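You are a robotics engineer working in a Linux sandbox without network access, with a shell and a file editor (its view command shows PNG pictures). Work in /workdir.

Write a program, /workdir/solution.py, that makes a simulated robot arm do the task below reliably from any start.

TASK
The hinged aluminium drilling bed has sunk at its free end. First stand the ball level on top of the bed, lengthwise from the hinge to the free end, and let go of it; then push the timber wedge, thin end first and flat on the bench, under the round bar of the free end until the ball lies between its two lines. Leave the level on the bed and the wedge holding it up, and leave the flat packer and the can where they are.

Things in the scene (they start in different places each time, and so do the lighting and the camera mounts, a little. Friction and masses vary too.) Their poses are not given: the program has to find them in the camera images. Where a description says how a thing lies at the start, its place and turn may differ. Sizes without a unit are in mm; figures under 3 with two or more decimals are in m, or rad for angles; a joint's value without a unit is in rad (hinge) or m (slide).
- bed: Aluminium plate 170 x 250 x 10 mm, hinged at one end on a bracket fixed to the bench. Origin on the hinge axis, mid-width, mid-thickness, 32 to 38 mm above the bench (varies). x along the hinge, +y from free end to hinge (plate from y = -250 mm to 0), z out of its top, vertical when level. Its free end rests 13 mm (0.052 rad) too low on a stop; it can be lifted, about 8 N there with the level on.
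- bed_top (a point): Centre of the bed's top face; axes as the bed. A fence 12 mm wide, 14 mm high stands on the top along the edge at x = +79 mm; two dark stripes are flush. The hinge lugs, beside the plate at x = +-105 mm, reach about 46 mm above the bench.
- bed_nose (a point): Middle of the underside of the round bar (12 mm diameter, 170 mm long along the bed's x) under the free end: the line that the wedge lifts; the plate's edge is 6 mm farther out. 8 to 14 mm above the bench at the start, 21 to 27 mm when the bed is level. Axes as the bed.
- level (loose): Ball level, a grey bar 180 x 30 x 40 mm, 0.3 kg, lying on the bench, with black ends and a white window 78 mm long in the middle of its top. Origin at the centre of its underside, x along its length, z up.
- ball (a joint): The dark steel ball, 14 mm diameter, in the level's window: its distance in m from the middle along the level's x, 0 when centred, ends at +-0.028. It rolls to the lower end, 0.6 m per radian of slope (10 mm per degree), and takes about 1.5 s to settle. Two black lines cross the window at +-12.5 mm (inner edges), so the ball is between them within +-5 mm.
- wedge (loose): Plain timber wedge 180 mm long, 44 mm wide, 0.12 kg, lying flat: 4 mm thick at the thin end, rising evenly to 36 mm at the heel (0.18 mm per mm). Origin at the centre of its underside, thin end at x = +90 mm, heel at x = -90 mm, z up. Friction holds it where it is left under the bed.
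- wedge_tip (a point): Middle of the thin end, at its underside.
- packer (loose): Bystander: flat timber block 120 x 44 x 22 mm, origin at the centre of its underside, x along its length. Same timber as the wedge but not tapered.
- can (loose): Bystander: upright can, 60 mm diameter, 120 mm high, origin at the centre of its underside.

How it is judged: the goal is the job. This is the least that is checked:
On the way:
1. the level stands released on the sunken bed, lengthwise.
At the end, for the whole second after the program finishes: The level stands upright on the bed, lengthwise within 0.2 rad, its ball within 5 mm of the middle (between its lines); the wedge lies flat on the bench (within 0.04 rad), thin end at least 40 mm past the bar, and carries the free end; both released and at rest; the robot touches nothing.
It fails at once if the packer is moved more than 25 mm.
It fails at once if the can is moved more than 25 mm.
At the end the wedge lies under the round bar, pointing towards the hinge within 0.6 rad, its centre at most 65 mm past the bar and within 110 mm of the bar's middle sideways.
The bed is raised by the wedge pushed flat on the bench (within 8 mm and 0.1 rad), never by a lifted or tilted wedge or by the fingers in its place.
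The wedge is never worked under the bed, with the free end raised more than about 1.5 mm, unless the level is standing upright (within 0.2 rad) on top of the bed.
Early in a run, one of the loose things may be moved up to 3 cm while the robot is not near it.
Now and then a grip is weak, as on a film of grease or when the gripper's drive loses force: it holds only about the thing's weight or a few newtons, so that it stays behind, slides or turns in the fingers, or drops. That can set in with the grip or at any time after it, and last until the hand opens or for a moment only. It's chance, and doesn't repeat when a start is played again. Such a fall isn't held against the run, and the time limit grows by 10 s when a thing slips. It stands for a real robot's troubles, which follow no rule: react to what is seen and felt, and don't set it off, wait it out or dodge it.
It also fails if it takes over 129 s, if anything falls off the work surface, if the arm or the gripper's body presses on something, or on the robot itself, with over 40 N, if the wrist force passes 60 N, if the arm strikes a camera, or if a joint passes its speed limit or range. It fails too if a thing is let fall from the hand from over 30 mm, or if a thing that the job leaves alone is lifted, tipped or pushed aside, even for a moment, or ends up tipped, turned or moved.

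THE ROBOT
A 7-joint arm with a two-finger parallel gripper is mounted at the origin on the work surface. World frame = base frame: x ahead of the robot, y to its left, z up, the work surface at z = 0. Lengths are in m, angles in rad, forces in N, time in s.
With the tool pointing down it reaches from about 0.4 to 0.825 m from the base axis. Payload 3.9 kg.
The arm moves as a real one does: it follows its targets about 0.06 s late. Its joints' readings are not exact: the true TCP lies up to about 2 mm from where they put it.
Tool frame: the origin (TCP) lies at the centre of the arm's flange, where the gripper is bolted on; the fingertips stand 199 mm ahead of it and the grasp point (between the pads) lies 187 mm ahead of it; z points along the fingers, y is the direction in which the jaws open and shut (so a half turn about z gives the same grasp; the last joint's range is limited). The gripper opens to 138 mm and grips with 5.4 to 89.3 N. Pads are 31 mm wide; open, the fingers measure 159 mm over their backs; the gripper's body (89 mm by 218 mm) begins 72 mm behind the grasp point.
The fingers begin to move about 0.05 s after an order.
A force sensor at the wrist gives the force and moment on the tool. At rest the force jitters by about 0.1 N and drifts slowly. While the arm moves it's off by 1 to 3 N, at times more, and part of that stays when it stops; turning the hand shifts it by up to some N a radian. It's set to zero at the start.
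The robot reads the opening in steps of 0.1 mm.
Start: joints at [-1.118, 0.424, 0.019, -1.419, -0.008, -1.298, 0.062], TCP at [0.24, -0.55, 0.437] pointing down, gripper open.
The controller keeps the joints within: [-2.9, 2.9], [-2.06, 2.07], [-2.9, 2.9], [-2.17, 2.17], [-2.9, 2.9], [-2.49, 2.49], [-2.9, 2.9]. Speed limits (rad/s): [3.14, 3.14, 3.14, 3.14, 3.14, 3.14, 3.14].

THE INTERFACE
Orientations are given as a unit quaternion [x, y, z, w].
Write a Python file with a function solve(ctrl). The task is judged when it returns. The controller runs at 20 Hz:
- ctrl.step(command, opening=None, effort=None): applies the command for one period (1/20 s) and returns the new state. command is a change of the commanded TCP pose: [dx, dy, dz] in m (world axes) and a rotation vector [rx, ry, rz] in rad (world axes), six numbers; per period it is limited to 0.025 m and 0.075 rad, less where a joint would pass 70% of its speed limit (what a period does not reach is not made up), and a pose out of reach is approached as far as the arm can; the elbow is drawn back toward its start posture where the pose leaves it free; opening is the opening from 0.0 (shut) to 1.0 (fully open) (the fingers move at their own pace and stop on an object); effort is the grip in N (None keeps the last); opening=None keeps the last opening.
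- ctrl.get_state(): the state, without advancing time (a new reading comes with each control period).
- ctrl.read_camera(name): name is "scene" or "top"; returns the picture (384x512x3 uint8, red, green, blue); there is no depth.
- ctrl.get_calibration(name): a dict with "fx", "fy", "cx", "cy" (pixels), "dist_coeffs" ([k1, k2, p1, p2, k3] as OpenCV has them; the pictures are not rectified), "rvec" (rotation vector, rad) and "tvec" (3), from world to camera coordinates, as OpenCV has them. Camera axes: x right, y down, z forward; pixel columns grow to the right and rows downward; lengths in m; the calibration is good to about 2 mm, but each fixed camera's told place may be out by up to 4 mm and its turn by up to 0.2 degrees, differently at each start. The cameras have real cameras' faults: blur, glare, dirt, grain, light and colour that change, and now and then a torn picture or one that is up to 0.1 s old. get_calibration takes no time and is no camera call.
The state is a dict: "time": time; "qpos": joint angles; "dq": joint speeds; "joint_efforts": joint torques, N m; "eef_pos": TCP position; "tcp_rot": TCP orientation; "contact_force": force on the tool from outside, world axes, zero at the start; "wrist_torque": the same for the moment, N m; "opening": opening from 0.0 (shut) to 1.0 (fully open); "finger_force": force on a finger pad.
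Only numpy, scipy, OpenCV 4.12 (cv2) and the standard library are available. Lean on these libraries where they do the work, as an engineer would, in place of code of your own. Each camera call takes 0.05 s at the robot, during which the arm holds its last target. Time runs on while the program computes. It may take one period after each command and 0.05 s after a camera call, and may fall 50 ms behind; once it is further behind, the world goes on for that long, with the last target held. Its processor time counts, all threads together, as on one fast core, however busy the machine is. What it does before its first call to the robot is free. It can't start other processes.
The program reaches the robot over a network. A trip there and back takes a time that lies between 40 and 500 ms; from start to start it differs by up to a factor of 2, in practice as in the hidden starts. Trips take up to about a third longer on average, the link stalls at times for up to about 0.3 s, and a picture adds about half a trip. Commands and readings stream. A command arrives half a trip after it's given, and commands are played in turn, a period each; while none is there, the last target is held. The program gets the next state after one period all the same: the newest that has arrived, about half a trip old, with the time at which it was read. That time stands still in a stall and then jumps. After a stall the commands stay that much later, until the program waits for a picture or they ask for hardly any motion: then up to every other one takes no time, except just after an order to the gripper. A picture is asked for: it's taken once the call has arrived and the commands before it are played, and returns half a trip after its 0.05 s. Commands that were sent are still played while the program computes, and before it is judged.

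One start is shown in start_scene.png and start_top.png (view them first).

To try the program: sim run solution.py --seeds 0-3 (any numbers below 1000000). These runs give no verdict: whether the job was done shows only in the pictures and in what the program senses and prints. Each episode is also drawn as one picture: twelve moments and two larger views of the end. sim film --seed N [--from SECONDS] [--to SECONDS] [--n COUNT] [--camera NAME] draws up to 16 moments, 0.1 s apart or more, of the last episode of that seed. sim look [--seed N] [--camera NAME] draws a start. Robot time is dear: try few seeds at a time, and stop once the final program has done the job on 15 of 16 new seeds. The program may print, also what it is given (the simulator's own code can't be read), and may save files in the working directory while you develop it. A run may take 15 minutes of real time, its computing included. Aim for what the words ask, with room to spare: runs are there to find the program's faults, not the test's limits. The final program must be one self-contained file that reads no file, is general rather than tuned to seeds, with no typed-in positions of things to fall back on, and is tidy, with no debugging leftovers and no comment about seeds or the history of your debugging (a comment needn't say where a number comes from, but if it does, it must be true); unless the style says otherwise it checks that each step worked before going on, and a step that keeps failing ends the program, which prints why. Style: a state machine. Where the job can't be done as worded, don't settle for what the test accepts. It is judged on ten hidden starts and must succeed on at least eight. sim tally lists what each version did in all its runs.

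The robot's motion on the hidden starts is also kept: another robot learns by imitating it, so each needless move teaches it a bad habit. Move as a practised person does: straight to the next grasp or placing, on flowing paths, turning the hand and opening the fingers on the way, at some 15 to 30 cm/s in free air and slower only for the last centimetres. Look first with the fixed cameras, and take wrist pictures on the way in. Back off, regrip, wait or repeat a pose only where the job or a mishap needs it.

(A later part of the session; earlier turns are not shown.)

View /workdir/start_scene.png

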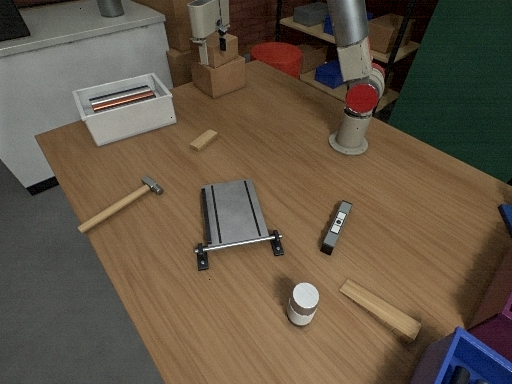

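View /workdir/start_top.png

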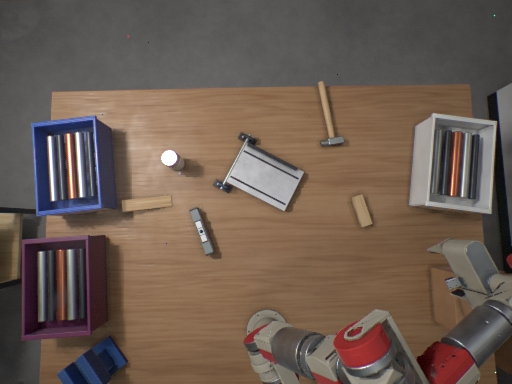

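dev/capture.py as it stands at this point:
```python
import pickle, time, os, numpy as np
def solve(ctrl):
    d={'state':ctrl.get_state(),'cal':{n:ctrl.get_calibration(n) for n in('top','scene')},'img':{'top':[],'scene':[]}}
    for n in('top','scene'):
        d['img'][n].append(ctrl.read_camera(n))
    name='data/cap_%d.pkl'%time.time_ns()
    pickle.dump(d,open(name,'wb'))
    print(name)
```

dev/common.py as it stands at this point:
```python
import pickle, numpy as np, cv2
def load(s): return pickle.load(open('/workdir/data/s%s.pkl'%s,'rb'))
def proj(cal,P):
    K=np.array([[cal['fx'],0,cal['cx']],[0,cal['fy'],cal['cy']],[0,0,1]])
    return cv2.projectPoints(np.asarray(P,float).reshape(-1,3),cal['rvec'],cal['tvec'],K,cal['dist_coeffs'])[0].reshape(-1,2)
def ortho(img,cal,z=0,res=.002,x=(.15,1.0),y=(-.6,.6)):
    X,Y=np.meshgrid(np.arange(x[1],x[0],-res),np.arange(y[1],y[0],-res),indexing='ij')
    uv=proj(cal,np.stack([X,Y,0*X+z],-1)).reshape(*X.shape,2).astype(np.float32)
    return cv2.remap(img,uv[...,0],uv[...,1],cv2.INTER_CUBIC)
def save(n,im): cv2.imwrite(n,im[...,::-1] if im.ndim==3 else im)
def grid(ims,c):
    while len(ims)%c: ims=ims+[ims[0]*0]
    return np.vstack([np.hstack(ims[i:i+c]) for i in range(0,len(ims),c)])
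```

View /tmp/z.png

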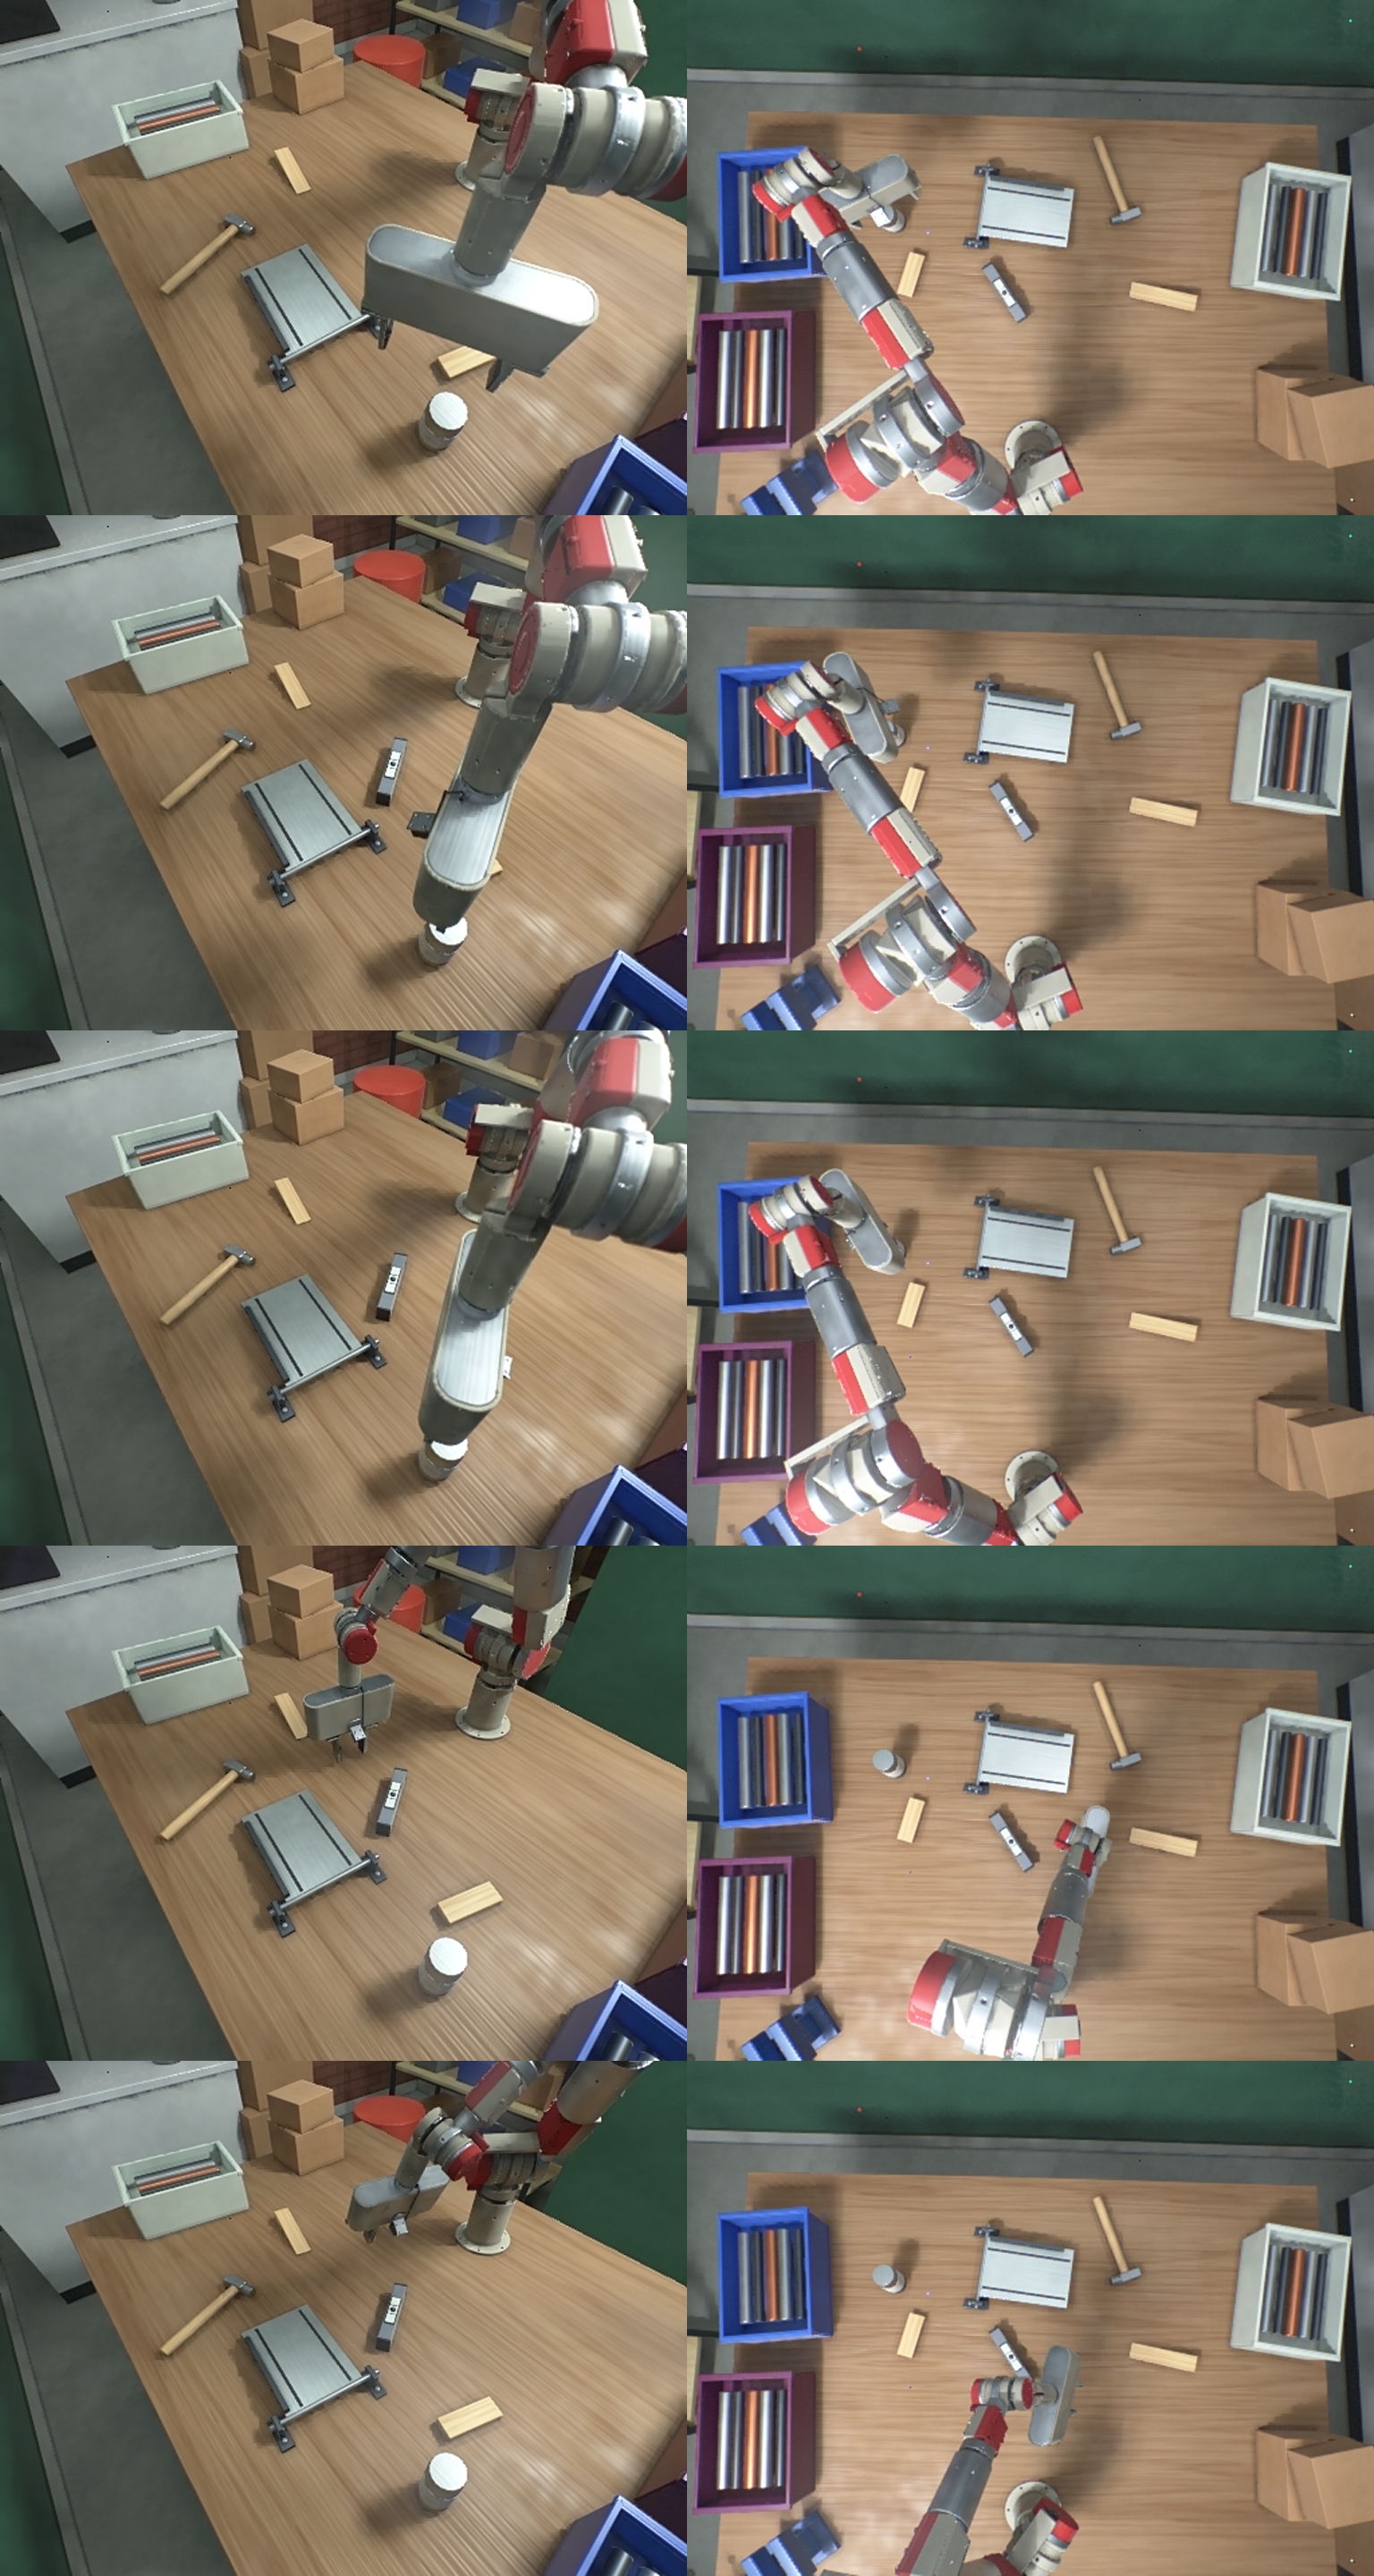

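```bash
cd /workdir; cat > dev/capture.py <<'E'
import pickle, time, os, numpy as np
def solve(ctrl):
    d={'state':ctrl.get_state(),'cal':{n:ctrl.get_calibration(n) for n in('top','scene')},'img':{'top':[],'scene':[]},'t':[],'p':[]}
    while ctrl.get_state()['time']<14:
        for n in('top','scene'):
            d['img'][n].append(ctrl.read_camera(n))
        d['t'].append(ctrl.get_state()['time']); d['p'].append(ctrl.get_state()['eef_pos'])
    name='data/cap_%d.pkl'%time.time_ns()
    pickle.dump(d,open(name,'wb'))
    print(name)
E
sim run dev/capture.py --seeds 24-31 > /tmp/o.txt; python3 - <<'E'
import re,os
t=open('/tmp/o.txt').read()
for s,f in re.findall(r'seed (\d+):.*?(data/cap_\d+.pkl)',t,re.S): os.rename(f,'data/s%s.pkl'%s)
E
cd dev; python3 - <<'E'
from common import *
np.set_printoptions(precision=3,suppress=True,linewidth=200)
ims=[]
for s in range(24,32):
    d=load(s); I=[cv2.GaussianBlur(np.log(i.astype(np.float32).mean(2)+10),(0,0),1.5) for i in d['img']['top']]
    I=[i-cv2.GaussianBlur(i,(0,0),12) for i in I]
    print(s,[(round(d['t'][k],1),int((abs(I[k]-I[k-1])[90:290,110:410]>.08).sum())) for k in range(1,len(I))])
    print(np.array(d['p'])[[0,1,2,3,-1],2])
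    ims+=[ortho(d['img']['top'][k],d['cal']['top'],res=.003,x=(-.1,1),y=(-.8,.8)) for k in (0,-1)]
save('/tmp/g0.png',grid(ims,4))
from scipy.optimize import least_squares
from scipy.spatial.transform import Rotation as Ro
log,pics,cal=pickle.load(open('../data/probe.pkl','rb'))
Q=np.array([l[3]['qpos'] for l in log])[::3];P=np.array([l[3]['eef_pos'] for l in log])[::3];RR=Ro.from_quat([l[3]['tcp_rot'] for l in log[::3]])
import itertools
for sg in itertools.product([1,-1],repeat=3):
    ax=[(0,0,1),(0,sg[0],0),(0,0,1),(0,sg[1],0),(0,0,1),(0,sg[2],0),(0,0,1)]
    R=Ro.identity(len(Q));Rs=[]
    for j in range(7):
        R=R*Ro.from_rotvec(Q[:,j:j+1]*ax[j]);Rs.append(R.as_matrix())
    E=R.inv()*RR
    e=(E*E.mean().inv()).magnitude().max()
    if e<.1:
        print(sg,e,E.mean().as_rotvec())
        cols=[(0,2),(0,0),(0,1),(1,2),(2,0),(2,1),(3,2),(4,0),(4,1),(5,2),(6,0),(6,1)]
        A=np.stack([Rs[j][:,:,k].ravel() for j,k in cols],1);x=np.linalg.lstsq(A,P.ravel())[0];print(dict(zip(cols,x.round(4).tolist())),abs(A@x-P.ravel()).max())
E
```

View /tmp/g0.png

```text
24 [(1.4, 0), (2.1, 0), (2.9, 0), (3.6, 0), (4.3, 0), (5.0, 0), (5.8, 0), (6.5, 0), (7.2, 0), (7.9, 0), (8.7, 0), (9.4, 0), (10.1, 0), (10.9, 0), (11.6, 0), (12.4, 0), (13.1, 0), (13.8, 0), (14.6, 0)]
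[0.427 0.428 0.428 0.428 0.428]
25 [(1.5, 5), (2.3, 2), (3.1, 0), (4.0, 0), (4.7, 0), (5.5, 0), (6.3, 0), (7.1, 0), (7.9, 0), (8.7, 0), (9.5, 1), (10.3, 1), (11.1, 0), (11.9, 0), (12.7, 0), (13.5, 0), (14.4, 2)]
[0.428 0.428 0.428 0.428 0.428]
26 [(2.3, 0), (3.5, 0), (4.7, 0), (6.0, 0), (7.2, 0), (8.4, 0), (9.8, 0), (11.0, 0), (12.2, 0), (13.5, 0), (14.7, 0)]
[0.428 0.428 0.428 0.428 0.428]
27 [(1.6, 0), (2.5, 0), (3.4, 0), (4.3, 0), (5.2, 0), (6.1, 0), (6.9, 0), (7.8, 0), (8.7, 0), (9.5, 0), (10.4, 0), (11.2, 0), (12.1, 0), (13.0, 0), (13.9, 0), (14.8, 0)]
[0.428 0.428 0.428 0.428 0.428]
28 [(1.4, 349), (2.1, 0), (2.8, 0), (3.5, 0), (4.3, 0), (4.9, 0), (5.6, 0), (6.3, 0), (7.0, 0), (7.7, 0), (8.5, 0), (9.2, 0), (9.8, 0), (10.5, 0), (11.3, 0), (11.9, 0), (12.7, 0), (13.3, 0), (14.0, 0)]
[0.428 0.428 0.428 0.428 0.428]
29 [(2.0, 0), (3.0, 0), (4.0, 0), (5.0, 0), (6.0, 0), (7.0, 0), (7.9, 0), (8.9, 0), (10.0, 0), (10.9, 0), (11.9, 0), (12.9, 0), (13.9, 0), (14.9, 0)]
[0.427 0.428 0.428 0.428 0.428]
30 [(1.8, 4), (2.7, 0), (3.6, 0), (4.6, 0), (5.5, 0), (6.5, 0), (7.4, 0), (8.4, 0), (9.3, 0), (10.3, 0), (11.3, 0), (12.2, 0), (13.2, 0), (14.1, 0)]
[0.428 0.428 0.428 0.428 0.428]
31 [(1.3, 13), (1.9, 11), (2.7, 10), (3.4, 29), (4.1, 6), (4.8, 9), (5.4, 0), (6.1, 7), (6.8, 12), (7.5, 0), (8.2, 12), (8.9, 0), (9.7, 0), (10.4, 10), (11.1, 0), (11.8, 22), (12.6, 24), (13.3, 4), (14.0, 10)]
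[0.428 0.428 0.428 0.428 0.428]
(1, -1, -1) 8.147171275933755e-16 [-0.    -0.     3.142]
{(0, 2): 0.2339, (0, 0): 0.0, (0, 1): 0.0656, (1, 2): 0.5019, (2, 0): -0.0, (2, 1): -0.057, (3, 2): 0.4061, (4, 0): 0.0, (4, 1): -0.0414, (5, 2): 0.1441, (6, 0): -0.0, (6, 1): -0.0} 6.800116025829084e-16
```

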